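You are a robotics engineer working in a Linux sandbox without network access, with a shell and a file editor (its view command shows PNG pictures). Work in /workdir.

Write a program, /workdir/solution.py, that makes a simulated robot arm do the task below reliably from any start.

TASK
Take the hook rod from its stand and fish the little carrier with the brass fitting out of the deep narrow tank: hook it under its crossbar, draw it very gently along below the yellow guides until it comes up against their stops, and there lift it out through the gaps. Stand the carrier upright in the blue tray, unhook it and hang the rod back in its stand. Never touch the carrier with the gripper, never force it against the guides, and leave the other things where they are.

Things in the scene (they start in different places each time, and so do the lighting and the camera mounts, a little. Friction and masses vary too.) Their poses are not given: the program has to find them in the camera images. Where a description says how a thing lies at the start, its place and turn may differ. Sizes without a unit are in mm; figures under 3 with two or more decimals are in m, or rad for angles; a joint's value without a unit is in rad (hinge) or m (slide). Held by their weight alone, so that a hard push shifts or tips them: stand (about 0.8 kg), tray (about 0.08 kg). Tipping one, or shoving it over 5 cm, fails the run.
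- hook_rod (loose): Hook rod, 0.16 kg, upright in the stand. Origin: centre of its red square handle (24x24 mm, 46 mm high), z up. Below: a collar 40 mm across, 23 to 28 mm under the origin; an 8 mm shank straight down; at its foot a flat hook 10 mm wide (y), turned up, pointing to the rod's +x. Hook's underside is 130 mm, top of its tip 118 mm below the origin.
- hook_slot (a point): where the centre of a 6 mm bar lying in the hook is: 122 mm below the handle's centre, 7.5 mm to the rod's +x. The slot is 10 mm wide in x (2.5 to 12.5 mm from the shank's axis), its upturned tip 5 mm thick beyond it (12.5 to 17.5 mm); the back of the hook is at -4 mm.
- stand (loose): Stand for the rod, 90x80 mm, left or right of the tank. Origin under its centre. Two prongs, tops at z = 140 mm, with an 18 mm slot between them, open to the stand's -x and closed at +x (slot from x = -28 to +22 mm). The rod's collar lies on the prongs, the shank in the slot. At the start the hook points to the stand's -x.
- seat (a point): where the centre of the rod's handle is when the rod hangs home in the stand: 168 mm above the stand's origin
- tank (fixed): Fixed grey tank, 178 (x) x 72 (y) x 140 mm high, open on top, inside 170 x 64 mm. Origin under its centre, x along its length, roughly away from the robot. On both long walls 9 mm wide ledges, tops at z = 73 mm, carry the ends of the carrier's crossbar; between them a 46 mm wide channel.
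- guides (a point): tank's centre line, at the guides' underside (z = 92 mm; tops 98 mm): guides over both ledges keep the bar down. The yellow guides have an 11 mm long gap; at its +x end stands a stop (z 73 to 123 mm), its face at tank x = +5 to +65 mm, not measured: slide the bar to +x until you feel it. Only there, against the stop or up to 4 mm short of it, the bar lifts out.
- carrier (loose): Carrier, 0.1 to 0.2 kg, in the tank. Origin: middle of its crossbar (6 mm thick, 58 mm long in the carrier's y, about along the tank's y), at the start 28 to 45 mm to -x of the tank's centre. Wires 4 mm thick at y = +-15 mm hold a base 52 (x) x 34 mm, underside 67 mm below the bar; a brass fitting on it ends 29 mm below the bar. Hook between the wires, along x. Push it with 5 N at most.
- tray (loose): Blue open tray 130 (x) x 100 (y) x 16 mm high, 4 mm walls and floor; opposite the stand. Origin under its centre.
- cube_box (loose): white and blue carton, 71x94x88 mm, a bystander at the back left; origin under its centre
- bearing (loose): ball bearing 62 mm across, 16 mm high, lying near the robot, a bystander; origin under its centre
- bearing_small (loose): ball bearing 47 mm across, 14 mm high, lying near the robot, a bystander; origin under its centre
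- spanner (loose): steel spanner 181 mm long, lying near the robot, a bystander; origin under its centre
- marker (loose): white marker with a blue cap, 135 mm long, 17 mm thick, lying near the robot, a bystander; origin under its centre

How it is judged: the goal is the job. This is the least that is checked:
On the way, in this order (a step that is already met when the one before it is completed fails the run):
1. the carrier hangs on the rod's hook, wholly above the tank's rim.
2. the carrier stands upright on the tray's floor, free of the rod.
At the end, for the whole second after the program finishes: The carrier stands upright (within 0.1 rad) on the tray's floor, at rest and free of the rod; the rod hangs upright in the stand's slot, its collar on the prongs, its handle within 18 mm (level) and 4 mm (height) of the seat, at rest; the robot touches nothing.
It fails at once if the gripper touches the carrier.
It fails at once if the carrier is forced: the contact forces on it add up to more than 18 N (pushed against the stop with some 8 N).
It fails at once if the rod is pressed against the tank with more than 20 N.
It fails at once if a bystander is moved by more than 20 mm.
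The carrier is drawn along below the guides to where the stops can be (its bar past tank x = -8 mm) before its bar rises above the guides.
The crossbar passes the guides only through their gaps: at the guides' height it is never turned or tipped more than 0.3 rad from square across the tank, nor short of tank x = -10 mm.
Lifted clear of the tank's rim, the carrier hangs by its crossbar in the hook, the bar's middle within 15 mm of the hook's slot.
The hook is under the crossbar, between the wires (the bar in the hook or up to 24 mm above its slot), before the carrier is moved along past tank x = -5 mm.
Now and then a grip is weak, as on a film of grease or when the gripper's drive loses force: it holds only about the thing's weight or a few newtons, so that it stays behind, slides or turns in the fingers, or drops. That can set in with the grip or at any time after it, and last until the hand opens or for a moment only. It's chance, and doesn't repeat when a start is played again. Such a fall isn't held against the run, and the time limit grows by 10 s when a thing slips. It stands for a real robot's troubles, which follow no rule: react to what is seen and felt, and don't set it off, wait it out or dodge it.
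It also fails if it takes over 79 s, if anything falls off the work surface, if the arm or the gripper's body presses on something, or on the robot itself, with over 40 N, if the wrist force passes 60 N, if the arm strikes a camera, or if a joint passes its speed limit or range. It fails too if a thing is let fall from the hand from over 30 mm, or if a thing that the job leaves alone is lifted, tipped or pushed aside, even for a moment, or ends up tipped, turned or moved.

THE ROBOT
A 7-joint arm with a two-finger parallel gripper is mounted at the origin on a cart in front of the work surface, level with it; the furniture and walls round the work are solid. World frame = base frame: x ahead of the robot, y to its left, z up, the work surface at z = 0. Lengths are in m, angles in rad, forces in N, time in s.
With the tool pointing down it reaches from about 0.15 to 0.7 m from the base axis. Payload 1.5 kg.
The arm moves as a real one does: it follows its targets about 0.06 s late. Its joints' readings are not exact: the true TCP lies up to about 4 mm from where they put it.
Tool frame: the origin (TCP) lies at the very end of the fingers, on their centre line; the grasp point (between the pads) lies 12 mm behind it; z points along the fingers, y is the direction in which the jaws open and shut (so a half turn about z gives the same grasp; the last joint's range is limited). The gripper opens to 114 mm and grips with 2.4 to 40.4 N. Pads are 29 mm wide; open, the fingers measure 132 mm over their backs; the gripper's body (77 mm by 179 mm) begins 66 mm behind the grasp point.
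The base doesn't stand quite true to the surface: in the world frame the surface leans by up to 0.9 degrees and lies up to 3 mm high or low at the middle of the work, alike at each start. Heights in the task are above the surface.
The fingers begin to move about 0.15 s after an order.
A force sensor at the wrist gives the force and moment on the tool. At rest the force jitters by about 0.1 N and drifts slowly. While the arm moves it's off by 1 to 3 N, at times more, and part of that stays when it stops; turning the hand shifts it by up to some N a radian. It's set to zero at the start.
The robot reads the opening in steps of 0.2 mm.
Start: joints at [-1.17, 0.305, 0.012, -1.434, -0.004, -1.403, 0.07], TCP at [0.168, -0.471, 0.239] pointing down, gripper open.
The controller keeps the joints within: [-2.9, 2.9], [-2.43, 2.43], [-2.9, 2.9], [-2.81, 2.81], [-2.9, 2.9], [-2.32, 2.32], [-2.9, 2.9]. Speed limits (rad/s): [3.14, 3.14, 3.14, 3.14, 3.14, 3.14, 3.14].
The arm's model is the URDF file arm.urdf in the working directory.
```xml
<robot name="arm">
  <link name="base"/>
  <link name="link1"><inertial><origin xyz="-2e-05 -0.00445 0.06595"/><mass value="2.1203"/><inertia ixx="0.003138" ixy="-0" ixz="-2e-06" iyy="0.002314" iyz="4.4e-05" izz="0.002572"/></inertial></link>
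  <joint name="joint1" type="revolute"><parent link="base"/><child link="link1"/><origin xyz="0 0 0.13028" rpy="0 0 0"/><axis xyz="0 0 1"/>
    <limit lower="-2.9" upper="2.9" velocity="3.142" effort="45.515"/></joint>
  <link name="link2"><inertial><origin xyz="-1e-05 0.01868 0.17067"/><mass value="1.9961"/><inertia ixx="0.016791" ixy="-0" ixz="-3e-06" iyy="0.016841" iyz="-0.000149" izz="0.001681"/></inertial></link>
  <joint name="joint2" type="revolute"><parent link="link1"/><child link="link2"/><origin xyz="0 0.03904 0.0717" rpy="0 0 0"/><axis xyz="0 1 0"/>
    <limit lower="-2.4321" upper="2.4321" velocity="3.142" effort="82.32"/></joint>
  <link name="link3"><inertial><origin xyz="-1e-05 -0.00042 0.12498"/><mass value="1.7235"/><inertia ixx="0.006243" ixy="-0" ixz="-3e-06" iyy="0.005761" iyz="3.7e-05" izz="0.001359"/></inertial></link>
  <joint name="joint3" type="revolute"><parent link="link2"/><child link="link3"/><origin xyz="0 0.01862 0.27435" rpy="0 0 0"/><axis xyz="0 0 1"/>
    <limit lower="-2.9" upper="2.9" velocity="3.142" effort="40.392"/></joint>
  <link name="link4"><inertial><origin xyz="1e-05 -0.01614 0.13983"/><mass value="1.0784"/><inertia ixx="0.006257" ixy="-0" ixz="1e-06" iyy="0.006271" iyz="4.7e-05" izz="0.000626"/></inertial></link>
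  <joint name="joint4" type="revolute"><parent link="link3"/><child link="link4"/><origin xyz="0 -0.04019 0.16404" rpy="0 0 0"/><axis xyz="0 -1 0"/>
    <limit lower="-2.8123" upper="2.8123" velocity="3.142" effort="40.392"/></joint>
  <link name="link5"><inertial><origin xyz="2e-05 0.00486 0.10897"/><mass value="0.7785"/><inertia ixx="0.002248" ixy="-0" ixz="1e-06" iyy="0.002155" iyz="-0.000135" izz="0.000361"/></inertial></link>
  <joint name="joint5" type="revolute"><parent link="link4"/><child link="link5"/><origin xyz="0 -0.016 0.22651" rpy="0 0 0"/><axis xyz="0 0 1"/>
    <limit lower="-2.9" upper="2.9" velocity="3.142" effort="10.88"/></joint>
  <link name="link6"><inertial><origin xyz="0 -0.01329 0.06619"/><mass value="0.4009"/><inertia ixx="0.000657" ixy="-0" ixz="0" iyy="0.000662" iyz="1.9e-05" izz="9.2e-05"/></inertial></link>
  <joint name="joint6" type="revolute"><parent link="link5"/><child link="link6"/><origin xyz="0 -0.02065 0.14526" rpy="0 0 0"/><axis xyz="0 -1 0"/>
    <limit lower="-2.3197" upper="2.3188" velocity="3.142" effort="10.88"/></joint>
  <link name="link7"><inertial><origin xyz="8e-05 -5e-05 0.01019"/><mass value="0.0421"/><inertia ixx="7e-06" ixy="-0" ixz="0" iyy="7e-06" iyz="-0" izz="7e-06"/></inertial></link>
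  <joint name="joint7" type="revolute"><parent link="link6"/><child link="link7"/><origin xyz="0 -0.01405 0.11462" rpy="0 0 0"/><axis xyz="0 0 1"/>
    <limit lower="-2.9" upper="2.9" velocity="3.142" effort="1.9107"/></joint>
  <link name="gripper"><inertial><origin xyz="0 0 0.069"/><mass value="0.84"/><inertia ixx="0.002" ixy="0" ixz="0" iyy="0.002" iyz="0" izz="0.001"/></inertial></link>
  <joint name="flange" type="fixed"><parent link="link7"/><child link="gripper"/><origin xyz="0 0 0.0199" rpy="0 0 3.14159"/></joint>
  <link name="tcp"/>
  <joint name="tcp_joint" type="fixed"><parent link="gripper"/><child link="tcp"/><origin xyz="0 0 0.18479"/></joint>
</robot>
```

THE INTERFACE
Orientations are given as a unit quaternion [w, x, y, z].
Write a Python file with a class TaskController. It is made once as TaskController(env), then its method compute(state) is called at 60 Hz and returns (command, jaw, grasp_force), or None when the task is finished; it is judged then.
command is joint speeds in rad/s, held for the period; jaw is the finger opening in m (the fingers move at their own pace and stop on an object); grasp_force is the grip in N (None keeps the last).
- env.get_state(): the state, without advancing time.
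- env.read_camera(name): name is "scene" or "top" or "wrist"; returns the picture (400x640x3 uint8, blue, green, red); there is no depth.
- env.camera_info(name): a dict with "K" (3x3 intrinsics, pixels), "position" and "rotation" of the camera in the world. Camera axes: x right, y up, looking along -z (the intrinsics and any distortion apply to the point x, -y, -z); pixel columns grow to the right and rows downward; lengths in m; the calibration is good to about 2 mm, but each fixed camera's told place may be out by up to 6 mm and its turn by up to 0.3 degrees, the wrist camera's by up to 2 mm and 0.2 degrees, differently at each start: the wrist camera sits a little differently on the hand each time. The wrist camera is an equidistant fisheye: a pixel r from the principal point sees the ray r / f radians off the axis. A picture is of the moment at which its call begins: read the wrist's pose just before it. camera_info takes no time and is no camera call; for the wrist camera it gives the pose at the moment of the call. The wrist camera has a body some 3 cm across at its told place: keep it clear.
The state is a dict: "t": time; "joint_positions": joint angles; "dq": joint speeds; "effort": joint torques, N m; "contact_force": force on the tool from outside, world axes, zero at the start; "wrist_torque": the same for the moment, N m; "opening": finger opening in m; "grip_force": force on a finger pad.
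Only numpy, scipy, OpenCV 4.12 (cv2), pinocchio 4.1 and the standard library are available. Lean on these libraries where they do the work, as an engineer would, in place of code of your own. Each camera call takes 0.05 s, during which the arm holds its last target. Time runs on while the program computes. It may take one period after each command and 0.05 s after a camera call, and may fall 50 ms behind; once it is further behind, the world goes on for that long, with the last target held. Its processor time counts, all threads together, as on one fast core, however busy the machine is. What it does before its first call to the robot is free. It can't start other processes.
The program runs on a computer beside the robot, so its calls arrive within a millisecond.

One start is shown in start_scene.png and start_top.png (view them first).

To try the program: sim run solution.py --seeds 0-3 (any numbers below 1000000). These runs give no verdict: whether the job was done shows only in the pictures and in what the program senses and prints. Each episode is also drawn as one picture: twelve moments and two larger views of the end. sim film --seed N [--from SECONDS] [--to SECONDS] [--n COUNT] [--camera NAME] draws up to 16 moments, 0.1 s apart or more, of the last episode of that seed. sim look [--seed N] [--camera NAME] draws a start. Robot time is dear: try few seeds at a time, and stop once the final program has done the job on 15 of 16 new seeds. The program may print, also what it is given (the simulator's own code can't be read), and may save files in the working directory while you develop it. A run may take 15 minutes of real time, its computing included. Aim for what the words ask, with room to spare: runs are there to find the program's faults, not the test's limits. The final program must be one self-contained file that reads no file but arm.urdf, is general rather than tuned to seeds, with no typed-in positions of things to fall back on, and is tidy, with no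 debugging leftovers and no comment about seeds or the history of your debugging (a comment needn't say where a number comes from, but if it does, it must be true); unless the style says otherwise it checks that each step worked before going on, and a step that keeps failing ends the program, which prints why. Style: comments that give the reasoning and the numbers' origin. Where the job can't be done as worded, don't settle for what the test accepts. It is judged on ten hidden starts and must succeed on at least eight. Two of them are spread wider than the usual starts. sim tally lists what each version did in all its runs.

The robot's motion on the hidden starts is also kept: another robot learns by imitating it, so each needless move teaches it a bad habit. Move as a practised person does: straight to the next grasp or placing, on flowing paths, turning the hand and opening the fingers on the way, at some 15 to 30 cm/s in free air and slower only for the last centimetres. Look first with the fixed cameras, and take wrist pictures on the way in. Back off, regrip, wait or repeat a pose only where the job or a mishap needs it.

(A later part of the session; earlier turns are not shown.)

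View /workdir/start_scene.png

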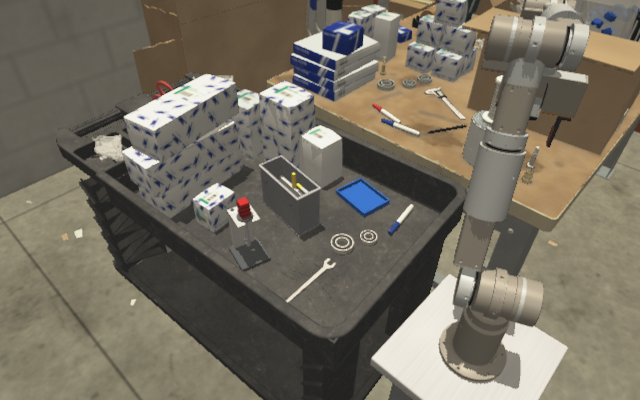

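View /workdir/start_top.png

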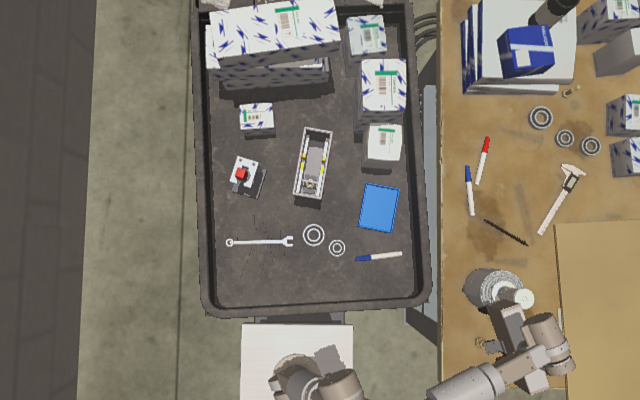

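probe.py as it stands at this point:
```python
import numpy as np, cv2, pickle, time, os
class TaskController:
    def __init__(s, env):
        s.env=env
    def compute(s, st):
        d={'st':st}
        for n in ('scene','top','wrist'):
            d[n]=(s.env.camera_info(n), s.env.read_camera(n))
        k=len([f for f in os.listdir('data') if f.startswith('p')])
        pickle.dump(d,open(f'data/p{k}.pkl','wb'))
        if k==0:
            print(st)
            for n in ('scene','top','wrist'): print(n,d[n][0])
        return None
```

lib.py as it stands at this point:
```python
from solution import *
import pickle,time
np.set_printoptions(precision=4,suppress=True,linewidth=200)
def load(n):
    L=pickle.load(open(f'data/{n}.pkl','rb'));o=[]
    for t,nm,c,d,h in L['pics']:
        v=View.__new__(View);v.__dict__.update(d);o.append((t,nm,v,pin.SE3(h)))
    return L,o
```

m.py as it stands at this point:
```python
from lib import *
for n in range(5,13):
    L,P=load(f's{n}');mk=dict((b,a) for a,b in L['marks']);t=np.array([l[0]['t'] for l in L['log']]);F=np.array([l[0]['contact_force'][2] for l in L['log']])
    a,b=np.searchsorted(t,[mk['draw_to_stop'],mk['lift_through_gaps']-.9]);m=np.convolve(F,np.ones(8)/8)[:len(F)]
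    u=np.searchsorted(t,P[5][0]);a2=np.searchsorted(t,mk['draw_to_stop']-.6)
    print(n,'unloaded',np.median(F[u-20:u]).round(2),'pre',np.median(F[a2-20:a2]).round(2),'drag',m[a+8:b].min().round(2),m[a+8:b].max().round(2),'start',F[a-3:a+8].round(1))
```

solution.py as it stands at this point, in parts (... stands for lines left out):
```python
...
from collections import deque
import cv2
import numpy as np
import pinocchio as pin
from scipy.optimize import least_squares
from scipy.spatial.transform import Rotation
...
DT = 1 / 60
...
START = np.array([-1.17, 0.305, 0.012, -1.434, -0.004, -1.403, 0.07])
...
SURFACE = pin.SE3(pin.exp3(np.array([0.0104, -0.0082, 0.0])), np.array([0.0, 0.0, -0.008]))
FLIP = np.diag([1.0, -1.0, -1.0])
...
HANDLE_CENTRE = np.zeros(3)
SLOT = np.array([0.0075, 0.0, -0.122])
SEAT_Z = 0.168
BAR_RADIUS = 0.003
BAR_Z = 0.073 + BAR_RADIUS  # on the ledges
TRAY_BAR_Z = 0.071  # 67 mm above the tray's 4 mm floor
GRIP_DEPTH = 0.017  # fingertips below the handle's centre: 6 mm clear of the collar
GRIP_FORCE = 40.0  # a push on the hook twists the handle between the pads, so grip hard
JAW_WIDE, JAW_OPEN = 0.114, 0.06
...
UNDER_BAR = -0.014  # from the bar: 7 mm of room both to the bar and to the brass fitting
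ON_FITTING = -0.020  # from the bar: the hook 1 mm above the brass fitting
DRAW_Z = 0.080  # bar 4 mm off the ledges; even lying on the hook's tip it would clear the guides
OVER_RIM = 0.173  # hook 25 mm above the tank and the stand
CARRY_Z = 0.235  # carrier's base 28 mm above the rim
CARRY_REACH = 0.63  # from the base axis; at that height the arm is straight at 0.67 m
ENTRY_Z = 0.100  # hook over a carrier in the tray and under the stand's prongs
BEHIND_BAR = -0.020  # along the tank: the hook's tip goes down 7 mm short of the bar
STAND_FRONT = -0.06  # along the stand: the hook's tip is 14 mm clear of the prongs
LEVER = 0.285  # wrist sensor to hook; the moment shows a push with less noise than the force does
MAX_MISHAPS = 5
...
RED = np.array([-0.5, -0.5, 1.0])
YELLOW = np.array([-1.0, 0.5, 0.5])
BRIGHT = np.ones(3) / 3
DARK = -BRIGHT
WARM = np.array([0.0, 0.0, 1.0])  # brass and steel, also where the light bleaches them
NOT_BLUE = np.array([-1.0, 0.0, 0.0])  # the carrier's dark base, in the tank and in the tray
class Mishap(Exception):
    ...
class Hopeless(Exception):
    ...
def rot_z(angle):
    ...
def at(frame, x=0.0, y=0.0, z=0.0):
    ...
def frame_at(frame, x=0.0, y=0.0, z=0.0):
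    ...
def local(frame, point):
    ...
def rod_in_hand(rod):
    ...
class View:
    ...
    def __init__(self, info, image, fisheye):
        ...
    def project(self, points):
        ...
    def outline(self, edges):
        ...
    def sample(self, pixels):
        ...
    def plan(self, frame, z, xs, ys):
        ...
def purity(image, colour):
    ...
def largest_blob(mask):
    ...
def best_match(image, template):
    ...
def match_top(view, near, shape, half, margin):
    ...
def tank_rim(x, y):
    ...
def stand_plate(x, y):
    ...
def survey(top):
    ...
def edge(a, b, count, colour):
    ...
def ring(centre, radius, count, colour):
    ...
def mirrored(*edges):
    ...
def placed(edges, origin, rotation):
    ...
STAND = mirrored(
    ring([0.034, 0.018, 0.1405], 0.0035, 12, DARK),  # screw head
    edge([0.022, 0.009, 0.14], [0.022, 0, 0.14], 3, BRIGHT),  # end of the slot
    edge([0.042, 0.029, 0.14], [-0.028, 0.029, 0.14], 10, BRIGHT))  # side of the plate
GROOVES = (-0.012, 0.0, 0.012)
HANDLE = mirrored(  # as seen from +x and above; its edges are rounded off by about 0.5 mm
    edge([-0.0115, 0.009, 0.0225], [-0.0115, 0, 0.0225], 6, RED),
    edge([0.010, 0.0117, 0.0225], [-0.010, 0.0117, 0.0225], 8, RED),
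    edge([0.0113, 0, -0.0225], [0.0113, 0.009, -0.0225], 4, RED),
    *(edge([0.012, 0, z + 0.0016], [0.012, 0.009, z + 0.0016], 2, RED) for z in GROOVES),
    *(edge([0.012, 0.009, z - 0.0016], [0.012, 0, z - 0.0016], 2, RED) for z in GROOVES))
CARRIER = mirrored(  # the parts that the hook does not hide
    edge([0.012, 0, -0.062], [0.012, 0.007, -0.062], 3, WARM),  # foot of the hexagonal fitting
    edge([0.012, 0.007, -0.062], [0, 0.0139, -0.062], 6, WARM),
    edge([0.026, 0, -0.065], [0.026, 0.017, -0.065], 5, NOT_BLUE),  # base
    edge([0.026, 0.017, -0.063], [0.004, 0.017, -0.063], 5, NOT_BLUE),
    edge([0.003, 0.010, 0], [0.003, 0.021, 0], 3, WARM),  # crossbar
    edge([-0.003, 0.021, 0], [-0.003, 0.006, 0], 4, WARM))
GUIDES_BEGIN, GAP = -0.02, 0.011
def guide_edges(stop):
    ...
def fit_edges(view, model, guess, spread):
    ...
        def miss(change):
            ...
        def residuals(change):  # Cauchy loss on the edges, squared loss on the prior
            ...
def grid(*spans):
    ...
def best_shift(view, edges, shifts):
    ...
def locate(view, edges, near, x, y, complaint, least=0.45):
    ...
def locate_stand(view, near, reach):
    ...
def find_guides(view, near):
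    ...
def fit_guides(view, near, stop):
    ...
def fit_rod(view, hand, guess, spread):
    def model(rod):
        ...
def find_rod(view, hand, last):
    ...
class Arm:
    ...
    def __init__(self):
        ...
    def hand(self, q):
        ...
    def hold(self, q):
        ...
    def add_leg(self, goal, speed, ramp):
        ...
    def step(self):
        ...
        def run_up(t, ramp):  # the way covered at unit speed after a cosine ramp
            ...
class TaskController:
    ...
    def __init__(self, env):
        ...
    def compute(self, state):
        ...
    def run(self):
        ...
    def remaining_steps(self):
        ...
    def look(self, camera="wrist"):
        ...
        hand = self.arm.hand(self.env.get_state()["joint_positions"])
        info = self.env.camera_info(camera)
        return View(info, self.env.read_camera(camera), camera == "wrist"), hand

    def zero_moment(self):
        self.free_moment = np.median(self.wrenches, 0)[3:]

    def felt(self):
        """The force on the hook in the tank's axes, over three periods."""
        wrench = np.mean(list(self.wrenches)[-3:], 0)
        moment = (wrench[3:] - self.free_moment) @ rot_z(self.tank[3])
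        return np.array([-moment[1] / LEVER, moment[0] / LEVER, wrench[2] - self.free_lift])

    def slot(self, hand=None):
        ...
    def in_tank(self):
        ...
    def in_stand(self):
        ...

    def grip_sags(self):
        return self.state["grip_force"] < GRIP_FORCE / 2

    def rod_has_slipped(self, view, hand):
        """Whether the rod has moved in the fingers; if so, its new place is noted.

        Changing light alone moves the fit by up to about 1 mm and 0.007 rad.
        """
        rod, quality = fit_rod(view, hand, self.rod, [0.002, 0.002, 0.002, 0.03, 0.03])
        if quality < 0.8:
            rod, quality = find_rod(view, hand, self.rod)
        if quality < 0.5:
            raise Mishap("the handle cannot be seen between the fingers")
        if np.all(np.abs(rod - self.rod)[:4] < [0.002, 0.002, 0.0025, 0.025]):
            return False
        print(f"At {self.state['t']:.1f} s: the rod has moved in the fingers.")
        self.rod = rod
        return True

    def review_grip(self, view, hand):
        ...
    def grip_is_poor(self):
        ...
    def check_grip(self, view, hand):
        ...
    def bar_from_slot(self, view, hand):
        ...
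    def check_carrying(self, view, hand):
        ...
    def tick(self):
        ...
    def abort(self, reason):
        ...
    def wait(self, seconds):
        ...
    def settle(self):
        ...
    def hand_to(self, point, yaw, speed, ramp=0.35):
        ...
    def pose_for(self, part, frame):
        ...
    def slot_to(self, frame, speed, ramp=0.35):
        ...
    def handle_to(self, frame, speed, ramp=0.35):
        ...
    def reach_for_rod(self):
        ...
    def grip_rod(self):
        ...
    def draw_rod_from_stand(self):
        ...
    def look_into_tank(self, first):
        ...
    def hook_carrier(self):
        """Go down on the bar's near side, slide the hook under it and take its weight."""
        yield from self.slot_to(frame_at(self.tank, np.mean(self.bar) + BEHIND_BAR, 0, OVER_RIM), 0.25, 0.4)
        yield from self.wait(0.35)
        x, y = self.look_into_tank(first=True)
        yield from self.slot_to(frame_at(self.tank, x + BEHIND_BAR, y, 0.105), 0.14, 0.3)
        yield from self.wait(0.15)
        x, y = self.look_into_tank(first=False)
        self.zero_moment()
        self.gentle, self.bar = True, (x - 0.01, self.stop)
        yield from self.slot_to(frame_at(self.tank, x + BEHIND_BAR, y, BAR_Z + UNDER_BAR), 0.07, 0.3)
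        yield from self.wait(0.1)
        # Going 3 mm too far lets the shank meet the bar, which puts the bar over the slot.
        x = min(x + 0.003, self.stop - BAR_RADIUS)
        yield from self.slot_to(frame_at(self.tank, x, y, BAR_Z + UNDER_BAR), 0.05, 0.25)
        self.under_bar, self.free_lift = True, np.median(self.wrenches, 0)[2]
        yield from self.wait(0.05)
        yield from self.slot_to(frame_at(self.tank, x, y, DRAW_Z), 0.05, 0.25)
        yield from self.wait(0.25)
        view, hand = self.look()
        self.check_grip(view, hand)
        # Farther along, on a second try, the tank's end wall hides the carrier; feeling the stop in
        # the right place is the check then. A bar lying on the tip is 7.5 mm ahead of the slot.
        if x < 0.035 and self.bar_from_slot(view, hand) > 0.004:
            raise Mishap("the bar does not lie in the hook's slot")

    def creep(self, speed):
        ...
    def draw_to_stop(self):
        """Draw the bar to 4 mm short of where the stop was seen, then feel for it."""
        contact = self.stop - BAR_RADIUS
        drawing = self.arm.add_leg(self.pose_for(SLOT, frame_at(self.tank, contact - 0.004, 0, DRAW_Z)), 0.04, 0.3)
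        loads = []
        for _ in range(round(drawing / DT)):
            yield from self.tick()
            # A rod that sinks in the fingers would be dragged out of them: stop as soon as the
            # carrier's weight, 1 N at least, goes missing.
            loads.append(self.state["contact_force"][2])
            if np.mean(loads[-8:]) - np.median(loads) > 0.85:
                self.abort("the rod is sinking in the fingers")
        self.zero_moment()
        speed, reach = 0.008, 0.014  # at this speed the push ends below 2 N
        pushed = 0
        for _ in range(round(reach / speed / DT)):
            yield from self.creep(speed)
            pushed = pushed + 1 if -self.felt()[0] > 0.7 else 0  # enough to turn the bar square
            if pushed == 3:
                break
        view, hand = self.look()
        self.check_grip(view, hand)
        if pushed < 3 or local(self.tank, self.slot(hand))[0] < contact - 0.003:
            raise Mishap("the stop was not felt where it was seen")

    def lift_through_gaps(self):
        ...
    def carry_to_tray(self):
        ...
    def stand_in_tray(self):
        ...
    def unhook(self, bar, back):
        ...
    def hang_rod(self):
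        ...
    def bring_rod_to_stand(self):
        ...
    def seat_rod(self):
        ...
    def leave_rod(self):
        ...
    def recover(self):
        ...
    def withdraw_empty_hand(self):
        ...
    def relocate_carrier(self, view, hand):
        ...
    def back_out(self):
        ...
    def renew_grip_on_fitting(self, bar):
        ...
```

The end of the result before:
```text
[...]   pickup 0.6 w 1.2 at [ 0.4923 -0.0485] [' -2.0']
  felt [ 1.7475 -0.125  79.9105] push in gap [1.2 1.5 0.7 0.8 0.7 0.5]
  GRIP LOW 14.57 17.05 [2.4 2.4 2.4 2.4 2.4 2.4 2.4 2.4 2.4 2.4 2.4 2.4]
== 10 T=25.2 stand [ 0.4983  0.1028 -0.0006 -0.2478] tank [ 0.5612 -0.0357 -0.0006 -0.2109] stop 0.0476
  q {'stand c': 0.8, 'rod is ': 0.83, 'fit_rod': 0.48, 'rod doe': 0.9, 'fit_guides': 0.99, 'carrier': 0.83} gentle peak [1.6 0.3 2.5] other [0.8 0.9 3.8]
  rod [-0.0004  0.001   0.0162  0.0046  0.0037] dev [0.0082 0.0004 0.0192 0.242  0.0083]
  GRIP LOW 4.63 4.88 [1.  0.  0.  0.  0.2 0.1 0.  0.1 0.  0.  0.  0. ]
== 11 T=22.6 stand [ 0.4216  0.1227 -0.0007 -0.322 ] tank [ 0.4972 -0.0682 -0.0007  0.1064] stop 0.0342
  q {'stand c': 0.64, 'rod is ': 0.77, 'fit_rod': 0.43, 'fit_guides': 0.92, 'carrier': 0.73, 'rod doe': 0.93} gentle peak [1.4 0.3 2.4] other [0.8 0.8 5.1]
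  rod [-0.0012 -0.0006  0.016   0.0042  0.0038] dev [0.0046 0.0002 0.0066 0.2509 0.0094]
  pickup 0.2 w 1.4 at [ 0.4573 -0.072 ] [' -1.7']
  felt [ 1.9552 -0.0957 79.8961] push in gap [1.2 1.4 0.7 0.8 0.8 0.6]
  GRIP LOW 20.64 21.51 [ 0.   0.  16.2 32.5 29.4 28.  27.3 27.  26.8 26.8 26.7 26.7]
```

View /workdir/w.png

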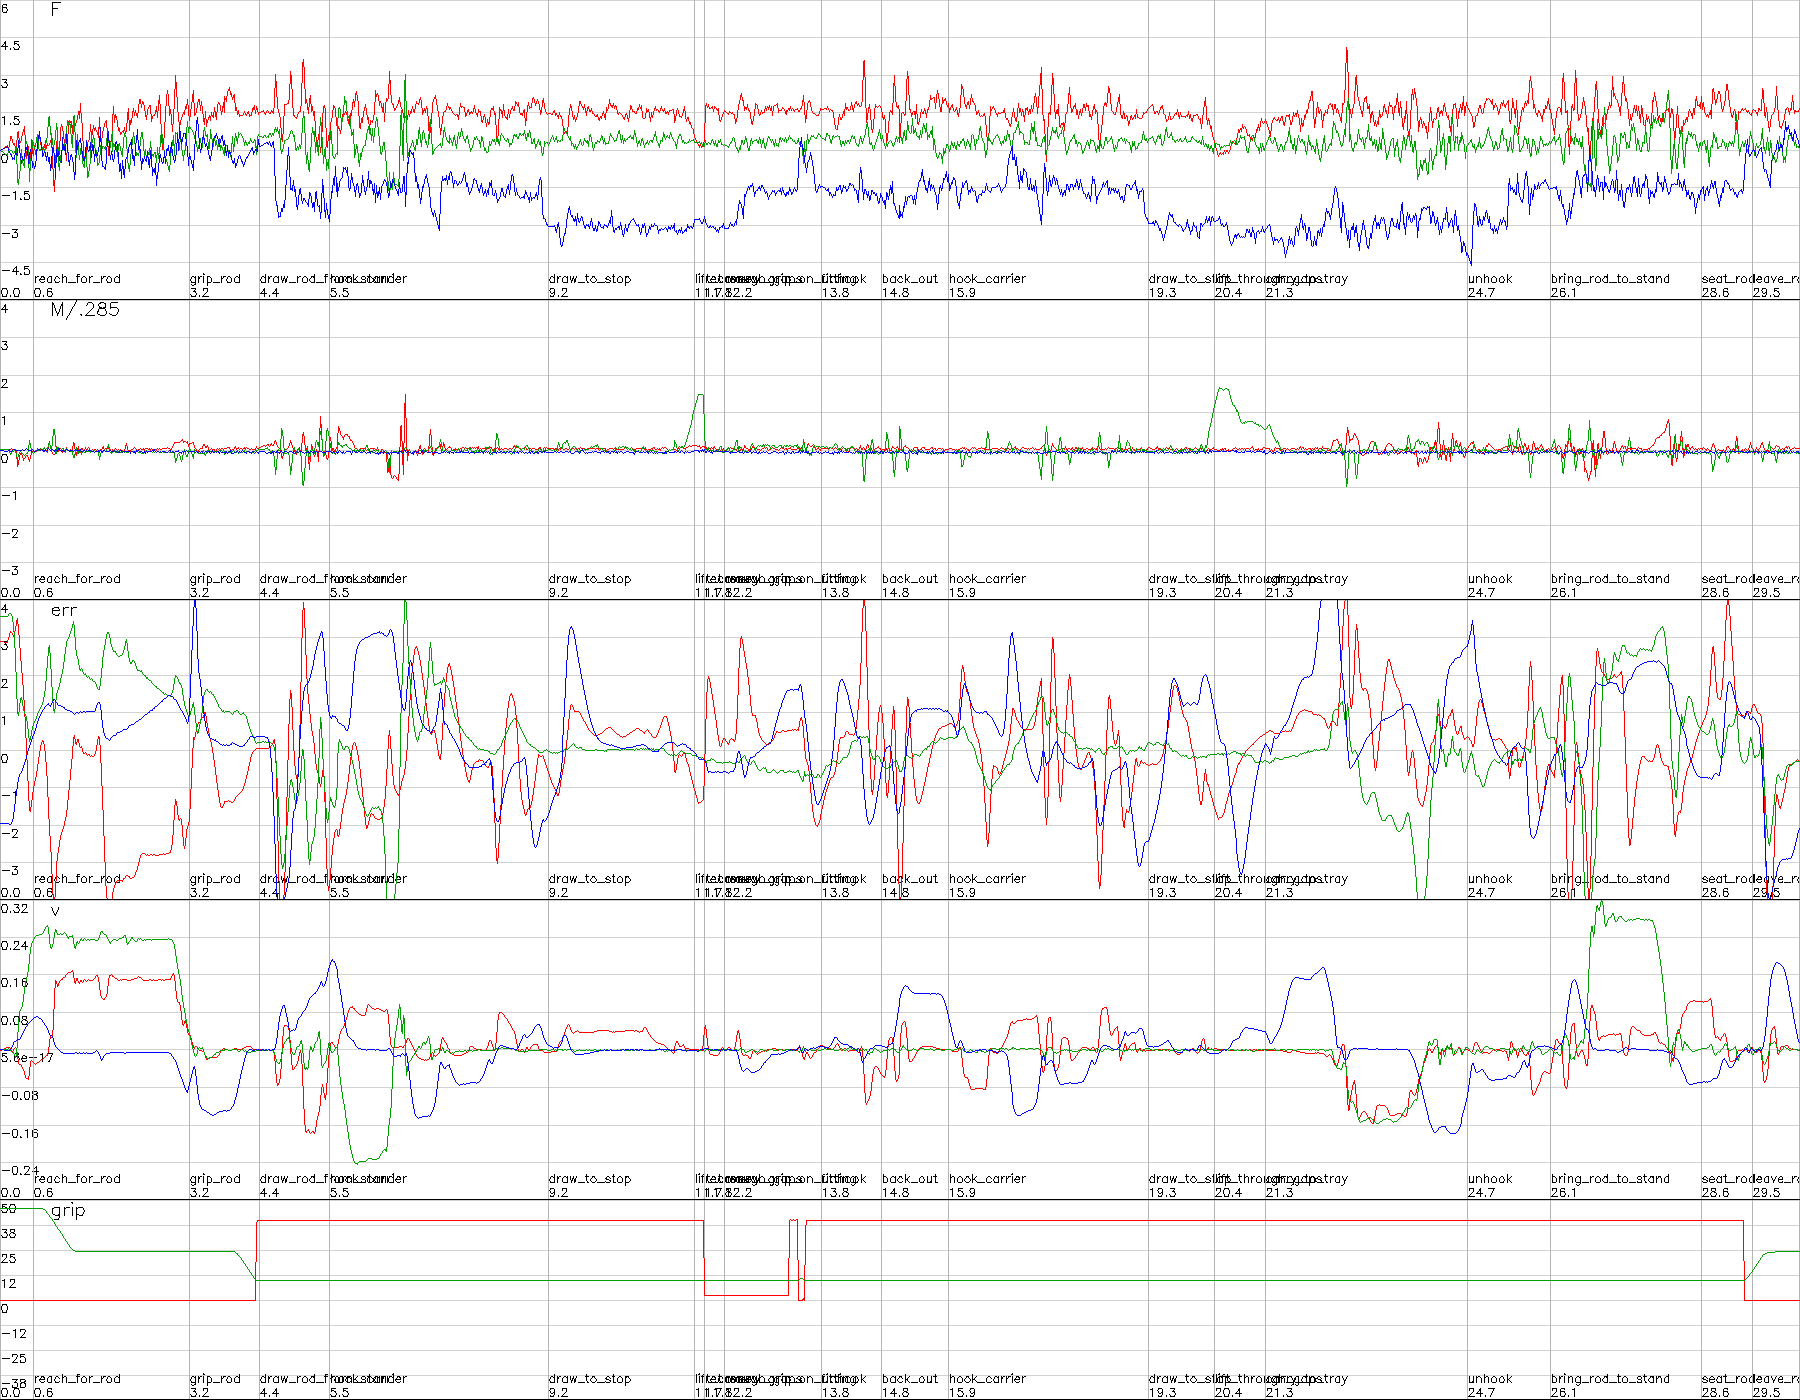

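```bash
cd /workdir; python3 - <<'E'
s=open('solution.py').read()
def rep(a,b):
    global s
    assert s.count(a)==1,(s.count(a),a)
    s=s.replace(a,b)
rep('return self.state["grip_force"] < GRIP_FORCE / 2','return self.state["grip_force"] < 0.85 * GRIP_FORCE  # a sound grip reads within 1 N of it')
rep("up to about 1 mm and 0.007 rad","up to about 2 mm and 0.01 rad")
rep("[0.002, 0.002, 0.0025, 0.025]","[0.002, 0.002, 0.003, 0.025]")
rep('''        self.zero_moment()
        self.gentle, self.bar =''','''        self.zero_moment()
        self.zero_lift()
        self.gentle, self.bar =''')
rep("        self.under_bar, self.free_lift = True, np.median(self.wrenches, 0)[2]\n","        self.under_bar = True\n        self.zero_lift()  # the level move gives a quieter reading than the descent did\n")
rep("    def felt(self):","    def zero_lift(self):\n        self.free_lift = np.median(self.wrenches, 0)[2]\n\n    def felt(self):")
open('solution.py','w').write(s)
E
cat > probe.py <<'E'
import pickle
class TaskController:
    def __init__(s, env): s.env=env
    def compute(s, st):
        i=s.env.camera_info('top');pickle.dump((i,s.env.read_camera('top')),open('data/q%05d.pkl'%(hash(tuple(i['position']))%100000),'wb'))
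E
sim run probe.py --seeds 100-129 | tail -1; cat > m.py <<'E'
from lib import *
import glob
o=[];A=[]
for f in sorted(glob.glob('data/q*.pkl')):
    v=View(*pickle.load(open(f,'rb')),False);st,ta,tr=survey(v);A.append(np.r_[st,ta,tr]);im=cv2.resize(v.image,None,fx=1.35,fy=1.35)
    P=lambda fr,pts,z:((v.project(np.array([at(fr,x,y,z) for x,y in pts]))+.5)*1.35).astype(np.int32)
    cv2.polylines(im,[P(ta,[(-.095,-.042),(.095,-.042),(.095,.042),(-.095,.042)],.14)],True,(0,255,0));cv2.polylines(im,[P(st,[(-.034,-.035),(.048,-.035),(.048,.035),(-.034,.035)],.14)],False,(0,255,255))
    cv2.circle(im,tuple(P(tr,[(0,0)],.016)[0]),3,(0,0,255),-1);o.append(im[110:370,260:580])
cv2.imwrite('t.png',np.vstack([np.hstack(o[i:i+6]) for i in range(0,30,6)]));A=np.array(A);print(A.min(0),A.max(0),sep='\n')
E
python3 m.py
```

View /workdir/t.png

```bash
cd /workdir; sed -n '/^# -* job/,$p' solution.py; awk 'length>120' solution.py
```

```text
30 run
[ 0.3831 -0.2617  0.     -0.32    0.4761 -0.0964  0.     -0.24    0.3785 -0.2355  0.     -0.24  ]
[0.6165 0.1957 0.     0.36   0.6906 0.089  0.     0.32   0.6115 0.185  0.     0.32  ]
```

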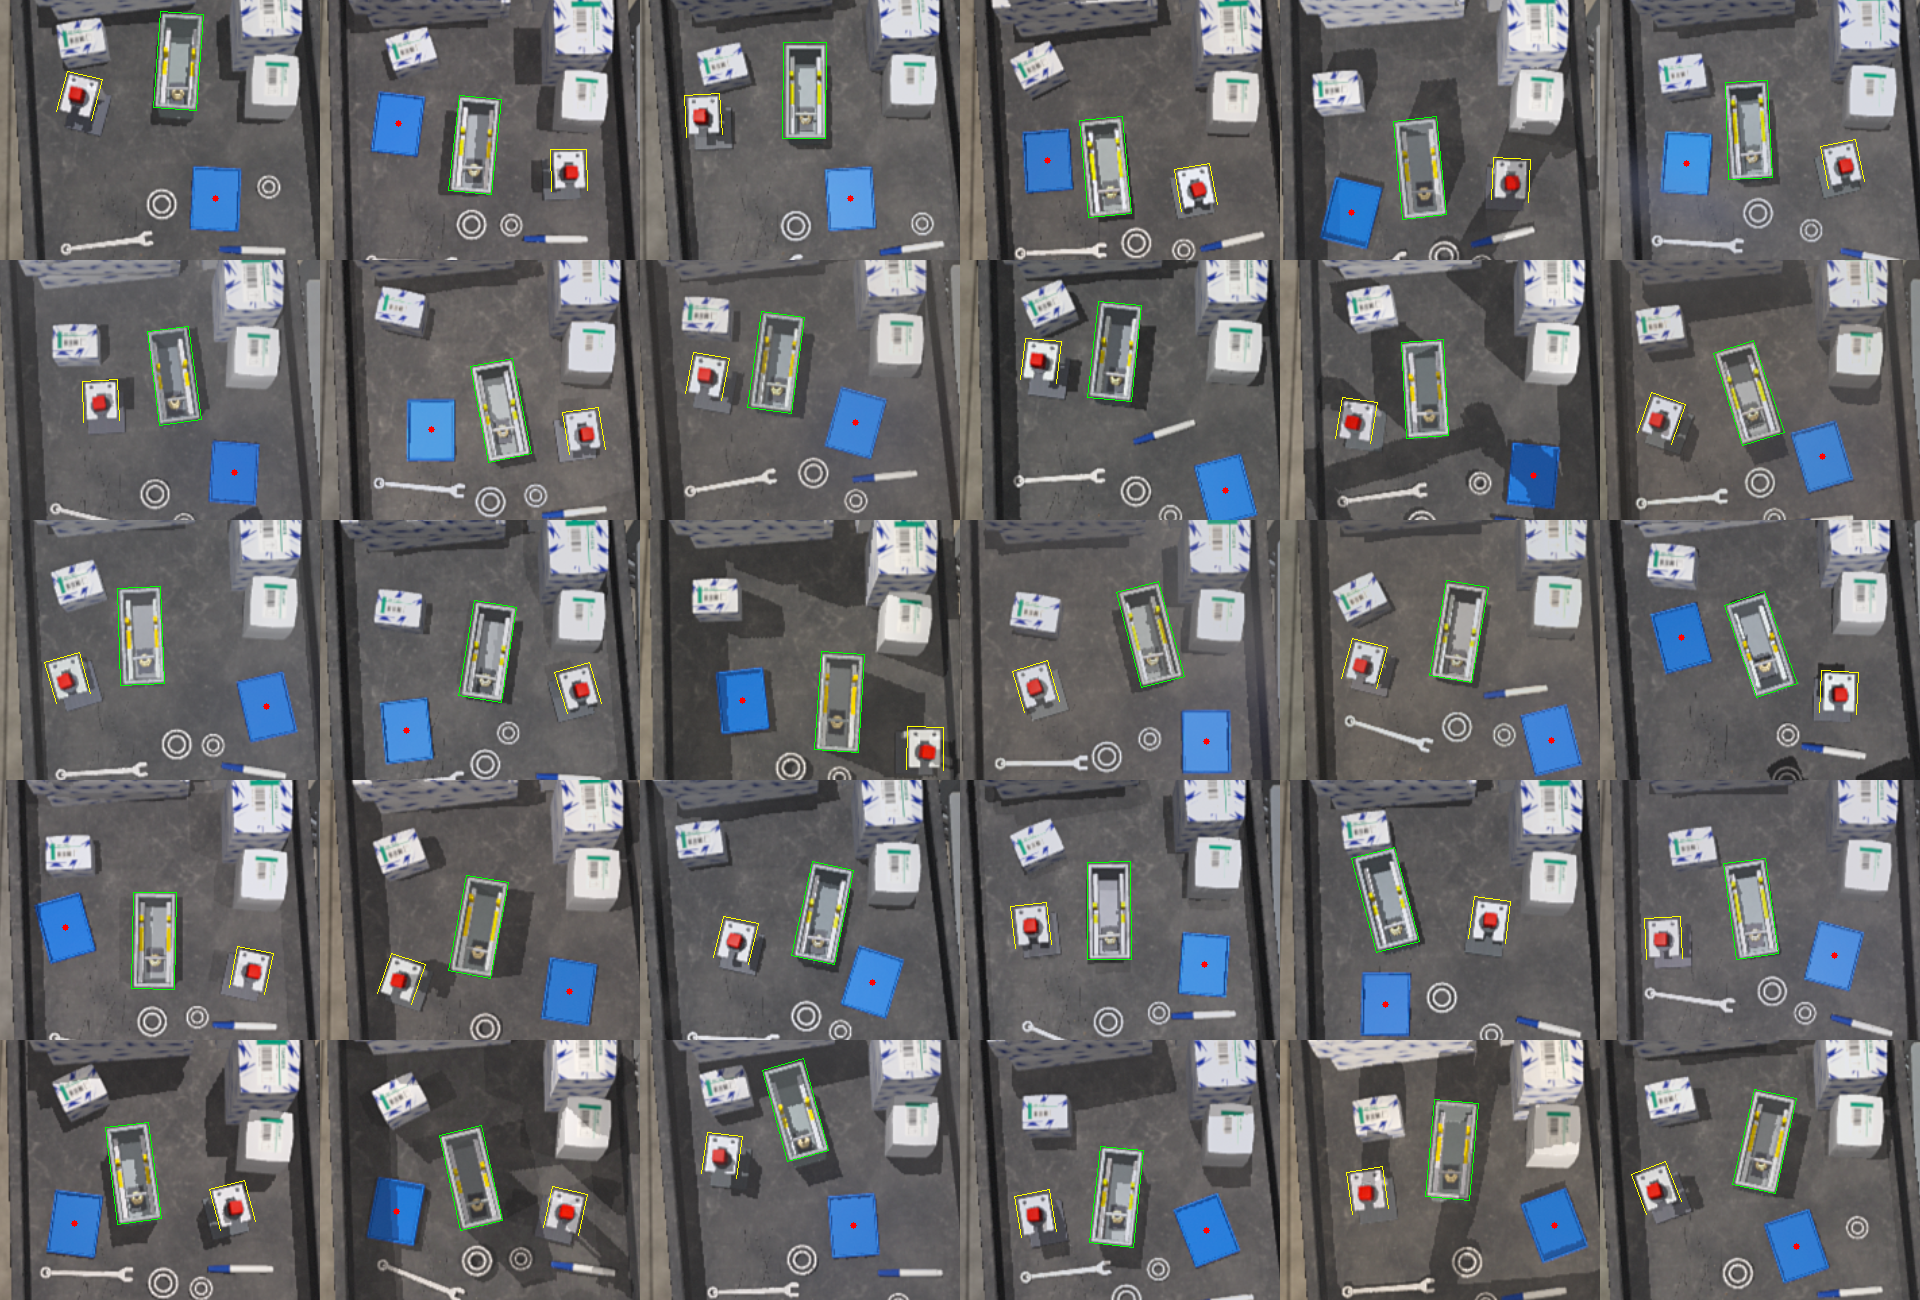

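```text
# ----------------------------------------------------------------------- job

class TaskController:
    """The job is a generator that yields once per control period."""

    def __init__(self, env):
        self.env, self.arm = env, Arm()
        self.state, self.jaw = None, JAW_WIDE
        self.stand = self.tank = self.tray = self.stop = None
        self.rod = None  # (x, y, z, pitch, yaw) in the hand while it is held
        self.handle = None  # its frame when last seen in the stand
        self.dipped = False  # whether the grip force has sagged since the rod was last seen
        self.weak = False  # whether the grip needs renewing
        self.under_bar = False  # whether the hook has been slid under the bar
        self.carrier = "tank"  # then "hook" once above the guides, then "tray"
        self.bar = (-0.052, -0.022)  # span of tank x where the bar may be: the task's, with a margin
        self.wrenches = deque(maxlen=20)
        # The sensor's reading with nothing touched: its moment, and its upward force with the 0.16 kg rod held.
        self.free_moment, self.free_lift = np.zeros(3), -1.57
        self.gentle = False  # whether the tight force limits apply
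        self.job = self.run()

    def compute(self, state):
        self.state = state
        self.wrenches.append(np.r_[state["contact_force"], state["wrist_torque"]])
        try:
            next(self.job)
        except StopIteration:
            return None
        except (Mishap, Hopeless) as reason:
            print(f"Giving up: {reason}.")
            return None
        return self.arm.step(), self.jaw, GRIP_FORCE

    def run(self):
        self.stand, self.tank, self.tray = survey(self.look("top")[0])
        # A tall roll of film stands just beyond the hand at the start: draw back from it first.
        yield from self.hand_to(self.arm.goal[:3] + [-0.01, 0.11, 0.03], self.arm.goal[5], 0.25, 0.45)
        steps = self.remaining_steps()
        for _ in range(MAX_MISHAPS):
            try:
                return (yield from steps)
            except Mishap as mishap:
                print(f"At {self.state['t']:.1f} s: {mishap}.")
                steps = self.recover()
        raise Hopeless("too many steps have failed")

    def remaining_steps(self):
        if self.rod is None:
            yield from self.reach_for_rod()
            if self.carrier == "tray" and np.linalg.norm((self.handle - self.stand)[:2]) < 0.01:
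                return
            yield from self.grip_rod()
        if self.carrier == "tank":
            if self.in_stand():
                yield from self.draw_rod_from_stand()
            yield from self.hook_carrier()
            yield from self.draw_to_stop()
            yield from self.lift_through_gaps()
        if self.carrier == "hook":
            yield from self.carry_to_tray()
            yield from self.stand_in_tray()
        yield from self.hang_rod()

    # Senses

    def look(self, camera="wrist"):
        """A picture, and the hand's pose at its moment."""
        hand = self.arm.hand(self.env.get_state()["joint_positions"])
        info = self.env.camera_info(camera)
        return View(info, self.env.read_camera(camera), camera == "wrist"), hand

    def zero_moment(self):
        self.free_moment = np.median(self.wrenches, 0)[3:]

    def zero_lift(self):
        self.free_lift = np.median(self.wrenches, 0)[2]

    def felt(self):
        """The force on the hook in the tank's axes, over three periods."""
        wrench = np.mean(list(self.wrenches)[-3:], 0)
        moment = (wrench[3:] - self.free_moment) @ rot_z(self.tank[3])
        return np.array([-moment[1] / LEVER, moment[0] / LEVER, wrench[2] - self.free_lift])

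    def slot(self, hand=None):
        if hand is None:
            hand = self.arm.hand(self.state["joint_positions"])
        return (hand * rod_in_hand(self.rod)).act(SLOT)

    def in_tank(self):
        x, y, z = local(self.tank, self.slot())
        return abs(x) < 0.085 and abs(y) < 0.032 and z < OVER_RIM - 0.01

    def in_stand(self):
        x, y, z = local(self.stand, self.slot())
        return abs(x) < 0.03 and abs(y) < 0.02 and z < 0.12

    def grip_sags(self):
        return self.state["grip_force"] < 0.85 * GRIP_FORCE  # a sound grip reads within 1 N of it

    def rod_has_slipped(self, view, hand):
        """Whether the rod has moved in the fingers; if so, its new place is noted.

        Changing light alone moves the fit by up to about 2 mm and 0.01 rad.
        """
        rod, quality = fit_rod(view, hand, self.rod, [0.002, 0.002, 0.002, 0.03, 0.03])
        if quality < 0.8:
            rod, quality = find_rod(view, hand, self.rod)
        if quality < 0.5:
            raise Mishap("the handle cannot be seen between the fingers")
        if np.all(np.abs(rod - self.rod)[:4] < [0.002, 0.002, 0.003, 0.025]):
            return False
        print(f"At {self.state['t']:.1f} s: the rod has moved in the fingers.")
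        self.rod = rod
        return True

    def review_grip(self, view, hand):
        """Note whether the grip is weak. A slip during a sag in its force that is over does not count."""
        slipped = self.rod_has_slipped(view, hand)
        self.weak |= self.grip_sags() or (slipped and not self.dipped)
        self.dipped = False

    def grip_is_poor(self):
        """Weak, or with under 28 mm of the handle between the pads, off their middle or askew."""
        x, _, z, pitch, _ = self.rod
        return self.weak or z < 0.005 or abs(x) > 0.008 or abs(pitch) > 0.06

    def check_grip(self, view, hand):
        self.review_grip(view, hand)
        if self.grip_is_poor():
            raise Mishap("the grip on the rod is weak or has slipped")

    def bar_from_slot(self, view, hand):
        """How far ahead of the hook's slot a hanging carrier is seen to be."""
        slot = np.r_[self.slot(hand), self.arm.goal[5]]
        bar = locate(view, CARRIER, slot, (-0.012, 0.012), (-0.008, 0.008), "the carrier is not on the hook")
        return local(slot, bar[:3])[0]

    def check_carrying(self, view, hand):
        """The carrier must be felt (it weighs 1 N or more) or seen on the hook."""
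        if self.free_lift - np.median(self.wrenches, 0)[2] < 0.7:
            self.bar_from_slot(view, hand)

    # Moves. Each returns as the hand begins to slow down, so that the next one blends in.

    def tick(self):
        """One control period, watching for a lost rod and for a knock."""
        yield
        if self.rod is not None:
            if self.state["opening"] < 0.018:
                self.rod = None
                self.abort("the rod has dropped out of the fingers")
            if self.grip_sags() and not (self.dipped or self.weak):
                self.dipped = True
                if self.under_bar and self.carrier == "tank" or self.in_stand():
                    self.abort("the grip's force is failing")  # stay where the rod would come to rest
        # The carrier may be pushed with 5 N, and its 2 N of weight come and go. In fast moves
        # the sensor alone is off by some 3 N.
        limits = [3.5, 3.5, 5.0] if self.gentle else [8.0, 8.0, 12.0]
        force = self.felt()
        if np.any(np.abs(force) > limits):
            # Take the load off: aim at where the arm really is, then give way by 2 mm.
            self.arm.hold(self.state["joint_positions"])
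            away = rot_z(self.tank[3]) @ force / np.linalg.norm(force)
            self.arm.add_leg(self.arm.goal + np.r_[0.002 * away, 0, 0, 0], 0.05, 0.1)
            raise Mishap("something is in the way")

    def abort(self, reason):
        self.arm.hold(self.arm.q)
        raise Mishap(reason)

    def wait(self, seconds):
        for _ in range(round(seconds / DT)):
            yield from self.tick()

    def settle(self):
        while self.arm.legs:
            yield from self.tick()

    def hand_to(self, point, yaw, speed, ramp=0.35):
        yield from self.wait(self.arm.add_leg(np.r_[point, 0.0, 0.0, yaw], speed, ramp))

    def pose_for(self, part, frame):
        """The hand's pose that has the rod upright, with this part of it at frame."""
        hand = pin.SE3(rot_z(frame[3]), frame[:3]) * pin.SE3(np.eye(3), -part) * rod_in_hand(self.rod).inverse()
        return np.r_[hand.translation, pin.rpy.matrixToRpy(hand.rotation)]

    def slot_to(self, frame, speed, ramp=0.35):
        yield from self.wait(self.arm.add_leg(self.pose_for(SLOT, frame), speed, ramp))

    def handle_to(self, frame, speed, ramp=0.35):
        yield from self.wait(self.arm.add_leg(self.pose_for(HANDLE_CENTRE, frame), speed, ramp))

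    # Steps

    def reach_for_rod(self):
        """Come over the stand, look on the way down and line the hand up with the handle."""
        self.jaw = JAW_OPEN
        yield from self.hand_to(at(self.stand, z=0.265), self.stand[3], 0.28, 0.45)
        yield from self.hand_to(at(self.stand, z=0.225), self.stand[3], 0.15, 0.4)
        view, _ = self.look()
        stand = locate_stand(view, self.stand, 0.018)
        # The top camera's error is much the same all over the work.
        self.tank[:2] += (stand - self.stand)[:2]
        self.tray[:2] += (stand - self.stand)[:2]
        self.stand = stand
        self.handle = locate(view, HANDLE, frame_at(stand, z=SEAT_Z), (-0.02, 0.012), (-0.006, 0.006),
                             "the rod is not in the stand")

    def grip_rod(self):
        # The pads' friction keeps them from turning the handle square, so the hand takes its yaw.
        self.arm.add_leg(np.r_[self.handle[:2], self.arm.goal[2], 0.0, 0.0, self.handle[3]], 0.1, 0.2)
        yield from self.hand_to(at(self.handle, z=-GRIP_DEPTH), self.handle[3], 0.13)
        self.jaw = 0.0  # the fingers take as long to arrive as the hand takes to stop
        yield from self.settle()
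        for _ in range(round(1.0 / DT)):
            yield from self.tick()
            if not self.grip_sags():
                break
        yield from self.wait(0.05)
        view, hand = self.look()
        expected = np.array([0.0, 0.0, GRIP_DEPTH, 0.0, 0.0])
        rod, quality = fit_rod(view, hand, expected, [0.003, 0.003, 0.001, 0.005, 0.04])
        if not 0.022 < self.state["opening"] < 0.027 or quality < 0.7:
            raise Mishap("the fingers have not closed on the handle")
        self.rod, self.dipped, self.weak = rod, False, False
        # The seated rod is a gauge: it gives the surface's height for this hand and this grip.
        self.stand[2] = self.tank[2] = self.tray[2] = hand.act(rod[:3])[2] - SEAT_Z

    def draw_rod_from_stand(self):
        """Leave by the slot's open end: straight up, the hook could catch under a prong."""
        yield from self.handle_to(frame_at(self.stand, -0.002, 0, SEAT_Z + 0.022), 0.08, 0.25)
        yield from self.wait(0.08)
        self.check_grip(*self.look())
        yield from self.handle_to(frame_at(self.stand, STAND_FRONT, 0, SEAT_Z + 0.06), 0.2)
        yield from self.slot_to(frame_at(self.stand, STAND_FRONT + SLOT[0], 0, OVER_RIM), 0.22)

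    def look_into_tank(self, first):
        """Refine the tank's frame; returns the bar's x and y in it."""
        view, hand = self.look()
        self.check_grip(view, hand)
        self.tank, self.stop = fit_guides(view, *(find_guides(view, self.tank) if first else (self.tank, self.stop)))
        bar = locate(view, CARRIER, frame_at(self.tank, z=BAR_Z), self.bar, (-0.004, 0.004),
                     "the carrier is not to be seen in the tank")
        return local(self.tank, bar[:3])[:2]

    def hook_carrier(self):
        """Go down on the bar's near side, slide the hook under it and take its weight."""
        yield from self.slot_to(frame_at(self.tank, np.mean(self.bar) + BEHIND_BAR, 0, OVER_RIM), 0.25, 0.4)
        yield from self.wait(0.35)
        x, y = self.look_into_tank(first=True)
        yield from self.slot_to(frame_at(self.tank, x + BEHIND_BAR, y, 0.105), 0.14, 0.3)
        yield from self.wait(0.15)
        x, y = self.look_into_tank(first=False)
        self.zero_moment()
        self.zero_lift()
        self.gentle, self.bar = True, (x - 0.01, self.stop)
        yield from self.slot_to(frame_at(self.tank, x + BEHIND_BAR, y, BAR_Z + UNDER_BAR), 0.07, 0.3)
        yield from self.wait(0.1)
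        # Going 3 mm too far lets the shank meet the bar, which puts the bar over the slot.
        x = min(x + 0.003, self.stop - BAR_RADIUS)
        yield from self.slot_to(frame_at(self.tank, x, y, BAR_Z + UNDER_BAR), 0.05, 0.25)
        self.under_bar = True
        self.zero_lift()  # the level move gives a quieter reading than the descent did
        yield from self.wait(0.05)
        yield from self.slot_to(frame_at(self.tank, x, y, DRAW_Z), 0.05, 0.25)
        yield from self.wait(0.25)
        view, hand = self.look()
        self.check_grip(view, hand)
        # Farther along, on a second try, the tank's end wall hides the carrier; feeling the stop in
        # the right place is the check then. A bar lying on the tip is 7.5 mm ahead of the slot.
        if x < 0.035 and self.bar_from_slot(view, hand) > 0.004:
            raise Mishap("the bar does not lie in the hook's slot")

    def creep(self, speed):
        """One period of moving along the tank, on top of any legs."""
        self.arm.goal[:3] += speed * DT * rot_z(self.tank[3])[:, 0]
        yield from self.tick()

    def draw_to_stop(self):
        """Draw the bar to 4 mm short of where the stop was seen, then feel for it."""
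        contact = self.stop - BAR_RADIUS
        drawing = self.arm.add_leg(self.pose_for(SLOT, frame_at(self.tank, contact - 0.004, 0, DRAW_Z)), 0.04, 0.3)
        loads = []
        for _ in range(round(drawing / DT)):
            yield from self.tick()
            # A rod that sinks in the fingers would be dragged out of them: stop as soon as the
            # carrier's weight, 1 N at least, goes missing.
            loads.append(self.state["contact_force"][2])
            if np.mean(loads[-8:]) - np.median(loads) > 0.85:
                self.abort("the rod is sinking in the fingers")
        self.zero_moment()
        speed, reach = 0.008, 0.014  # at this speed the push ends below 2 N
        pushed = 0
        for _ in range(round(reach / speed / DT)):
            yield from self.creep(speed)
            pushed = pushed + 1 if -self.felt()[0] > 0.7 else 0  # enough to turn the bar square
            if pushed == 3:
                break
        view, hand = self.look()
        self.check_grip(view, hand)
        if pushed < 3 or local(self.tank, self.slot(hand))[0] < contact - 0.003:
            raise Mishap("the stop was not felt where it was seen")

    def lift_through_gaps(self):
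        """Slide the bar up the stops with a touch of 0.4 N, which keeps it in the gaps."""
        height = 0.108 - local(self.tank, self.slot())[2]  # the bar 7 mm above the guides
        rise = self.arm.add_leg(self.arm.goal + [0, 0, height, 0, 0, 0], 0.035, 0.25)
        for _ in range(round((rise + 0.05) / DT)):
            yield from self.creep(np.clip(0.005 * (0.4 + self.felt()[0]), -0.008, 0.002))
        view, hand = self.look()
        self.review_grip(view, hand)
        if local(self.tank, self.slot(hand))[2] < 0.1:
            raise Mishap("the rod slid down instead of lifting the carrier")
        self.carrier = "hook"

    def carry_to_tray(self):
        """On the way a slip is only allowed for: there is nowhere to renew the grip."""
        if self.in_tank():
            # Rise, easing 6 mm off the stops, or as far back over the guides as the arm's reach needs.
            within_reach = CARRY_REACH - np.linalg.norm(self.tank[:2])
            x = max(min(local(self.tank, self.slot())[0], self.stop - BAR_RADIUS - 0.006, within_reach), -0.05)
            yield from self.slot_to(frame_at(self.tank, x, 0, CARRY_Z), 0.15, 0.4)
        elif self.slot()[2] < 0.12:  # stopped while setting down
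            return
        else:
            yield from self.slot_to(np.r_[self.slot()[:2], self.tray[2] + CARRY_Z, self.tray[3]], 0.15, 0.4)
        self.gentle = False
        # The carrier, a pendulum some 55 mm long, swings in 0.47 s; a ramp 1.5 times that leaves no swing.
        cruise = self.arm.add_leg(self.pose_for(SLOT, frame_at(self.tray, z=CARRY_Z)), 0.2, 0.7)
        yield from self.wait(0.3)
        view, hand = self.look()
        self.review_grip(view, hand)
        self.check_carrying(view, hand)
        yield from self.wait(cruise - 0.1)
        if self.dipped or self.weak:
            self.review_grip(*self.look())
        yield from self.slot_to(frame_at(self.tray, z=TRAY_BAR_Z + 0.025), 0.18, 0.5)
        yield from self.wait(0.3)
        self.review_grip(*self.look())

    def stand_in_tray(self):
        bar = frame_at(self.tray, z=TRAY_BAR_Z)
        self.zero_moment()
        self.gentle = True
        if self.weak:
            yield from self.renew_grip_on_fitting(bar)
        yield from self.unhook(bar, 0.026)
        self.gentle = False
        view, hand = self.look()
        self.review_grip(view, hand)
        # Tipped over or dragged along by the hook, the carrier would not match its model here.
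        locate(view, CARRIER, bar, (-0.01, 0.012), (-0.012, 0.012), "the carrier does not stand in the tray")
        self.carrier = "tray"

    def unhook(self, bar, back):
        """Sink until the bar, at rest in this frame, is out of the slot; draw the hook back from under it."""
        yield from self.slot_to(frame_at(bar, z=UNDER_BAR), 0.06, 0.3)
        yield from self.wait(0.1)
        yield from self.slot_to(frame_at(bar, -back, 0, UNDER_BAR), 0.06, 0.25)
        yield from self.wait(0.15)
        self.under_bar = False

    def hang_rod(self):
        if not self.in_stand():
            yield from self.bring_rod_to_stand()
        yield from self.seat_rod()
        yield from self.leave_rod()

    def bring_rod_to_stand(self):
        """Enter the slot's open end; travel at the rim's height only if the tank or stand is in the way."""
        start, entry = self.slot(), frame_at(self.stand, STAND_FRONT + SLOT[0], 0, ENTRY_Z)
        line = np.linspace(start, entry[:3], 50)
        # Their outlines, grown by the hook's size and a margin.
        by_tank = np.all(np.abs(local(self.tank, line)[:, :2]) < [0.125, 0.07], 1)
        by_stand = np.all(np.abs(local(frame_at(self.stand, 0.015), line)[:, :2]) < [0.06, 0.055], 1)
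        height = OVER_RIM if np.any(by_tank | by_stand) else ENTRY_Z
        if start[2] < height - 0.015:
            above = self.arm.goal + [0, 0, self.stand[2] + height - start[2], 0, 0, 0]
            yield from self.wait(self.arm.add_leg(above, 0.22, 0.3))
        yield from self.slot_to(frame_at(entry, z=height - ENTRY_Z), 0.28, 0.45)
        if height > ENTRY_Z:
            yield from self.wait(0.05)
            yield from self.slot_to(entry, 0.2, 0.4)
        yield from self.wait(0.3)
        view, hand = self.look()
        self.rod_has_slipped(view, hand)
        self.stand = locate_stand(view, self.stand, 0.008)
        # Line up quickly, then slide in.
        self.arm.add_leg(self.pose_for(SLOT, frame_at(self.stand, STAND_FRONT + SLOT[0], 0, ENTRY_Z)), 0.1, 0.15)
        yield from self.handle_to(frame_at(self.stand, -0.002, 0, SEAT_Z + 0.014), 0.12)

    def seat_rod(self):
        yield from self.handle_to(frame_at(self.stand, -0.002, 0, SEAT_Z), 0.04, 0.3)
        yield from self.wait(0.2)  # the fingers start 0.15 s later, when the hand has stopped
        self.rod, self.jaw = None, JAW_OPEN
        for _ in range(round(1.0 / DT)):
            yield from self.tick()
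            if self.state["opening"] > 0.036:
                return
        raise Mishap("the fingers do not open")

    def leave_rod(self):
        yield from self.hand_to(np.r_[self.arm.goal[:2], self.stand[2] + 0.23], self.arm.goal[5], 0.18)
        yield from self.settle()
        self.handle = locate(self.look()[0], HANDLE, frame_at(self.stand, z=SEAT_Z), (-0.014, 0.012),
                             (-0.006, 0.006), "the rod does not hang in the stand")

    # Recovery

    def recover(self):
        """Come to rest, see how things stand, get back to a known state and carry on."""
        self.gentle = False
        while self.arm.legs:
            yield
        for _ in range(self.wrenches.maxlen):  # until the sensor has been read at rest
            yield
        if self.rod is None:
            yield from self.withdraw_empty_hand()
        else:
            view, hand = self.look()
            self.review_grip(view, hand)
            if self.carrier == "hook":
                self.relocate_carrier(view, hand)
            if self.carrier == "tank":
                yield from self.back_out()
                if self.grip_is_poor():  # hang the rod up and take it afresh
                    yield from self.hang_rod()
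                    yield from self.grip_rod()
        yield from self.remaining_steps()

    def withdraw_empty_hand(self):
        self.jaw = JAW_OPEN
        yield from self.wait(0.3)
        yield from self.hand_to(np.r_[self.arm.goal[:2], max(self.arm.goal[2], 0.265)], self.arm.goal[5], 0.2)
        if np.linalg.norm(self.arm.goal[:2] - self.stand[:2]) > 0.04:
            yield from self.settle()
            raise Hopeless("the rod has fallen away from its stand, and cannot be picked up from there")

    def relocate_carrier(self, view, hand):
        """A carrier that is not on the hook has been set down, or else was left in the tank."""
        try:
            self.check_carrying(view, hand)
        except Mishap:
            self.carrier = "tray" if self.slot()[2] < 0.12 and not self.in_tank() else "tank"
            self.under_bar &= self.in_tank()

    def back_out(self):
        """Leave the carrier on its ledges and bring the hook up over the rim."""
        if self.in_stand():
            return
        self.zero_moment()
        self.gentle = True
        x, y, _ = local(self.tank, self.slot())
        if self.under_bar:
            x = min(x, self.stop - BAR_RADIUS - 0.001)
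            bar = frame_at(self.tank, x, y, BAR_Z)
            if self.weak:
                yield from self.renew_grip_on_fitting(bar)
            back = min(0.024, x + 0.069)  # the hook's back stays 4 mm off the end wall
            yield from self.unhook(bar, back)
            x -= back
        yield from self.slot_to(frame_at(self.tank, x, y, OVER_RIM), 0.12)
        yield from self.wait(0.2)
        self.gentle = False

    def renew_grip_on_fitting(self, bar):
        """Stand the hook on the carrier's fitting and open the fingers for a moment.

        A weak grip may last until the hand opens, and may not get the rod as far as the stand.
        The rod begins to topple at once, so the shorter opening is tried first.
        """
        yield from self.slot_to(frame_at(bar, z=ON_FITTING + 0.006), 0.05, 0.3)
        yield from self.slot_to(frame_at(bar, z=ON_FITTING), 0.015, 0.25)
        yield from self.settle()
        for opening_time in (0.05, 0.085):
            self.jaw = JAW_OPEN
            yield from self.wait(opening_time)
            self.jaw = 0.0
            # Closing pads press the rod down a little; rising meanwhile spares the carrier.
            self.arm.add_leg(self.arm.goal + [0, 0, 0.004, 0, 0, 0], 0.05, 0.25)
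            yield from self.wait(0.5)
            if not self.grip_sags():
                break
        self.rod_has_slipped(*self.look())
        self.weak, self.dipped = self.grip_sags(), False
```

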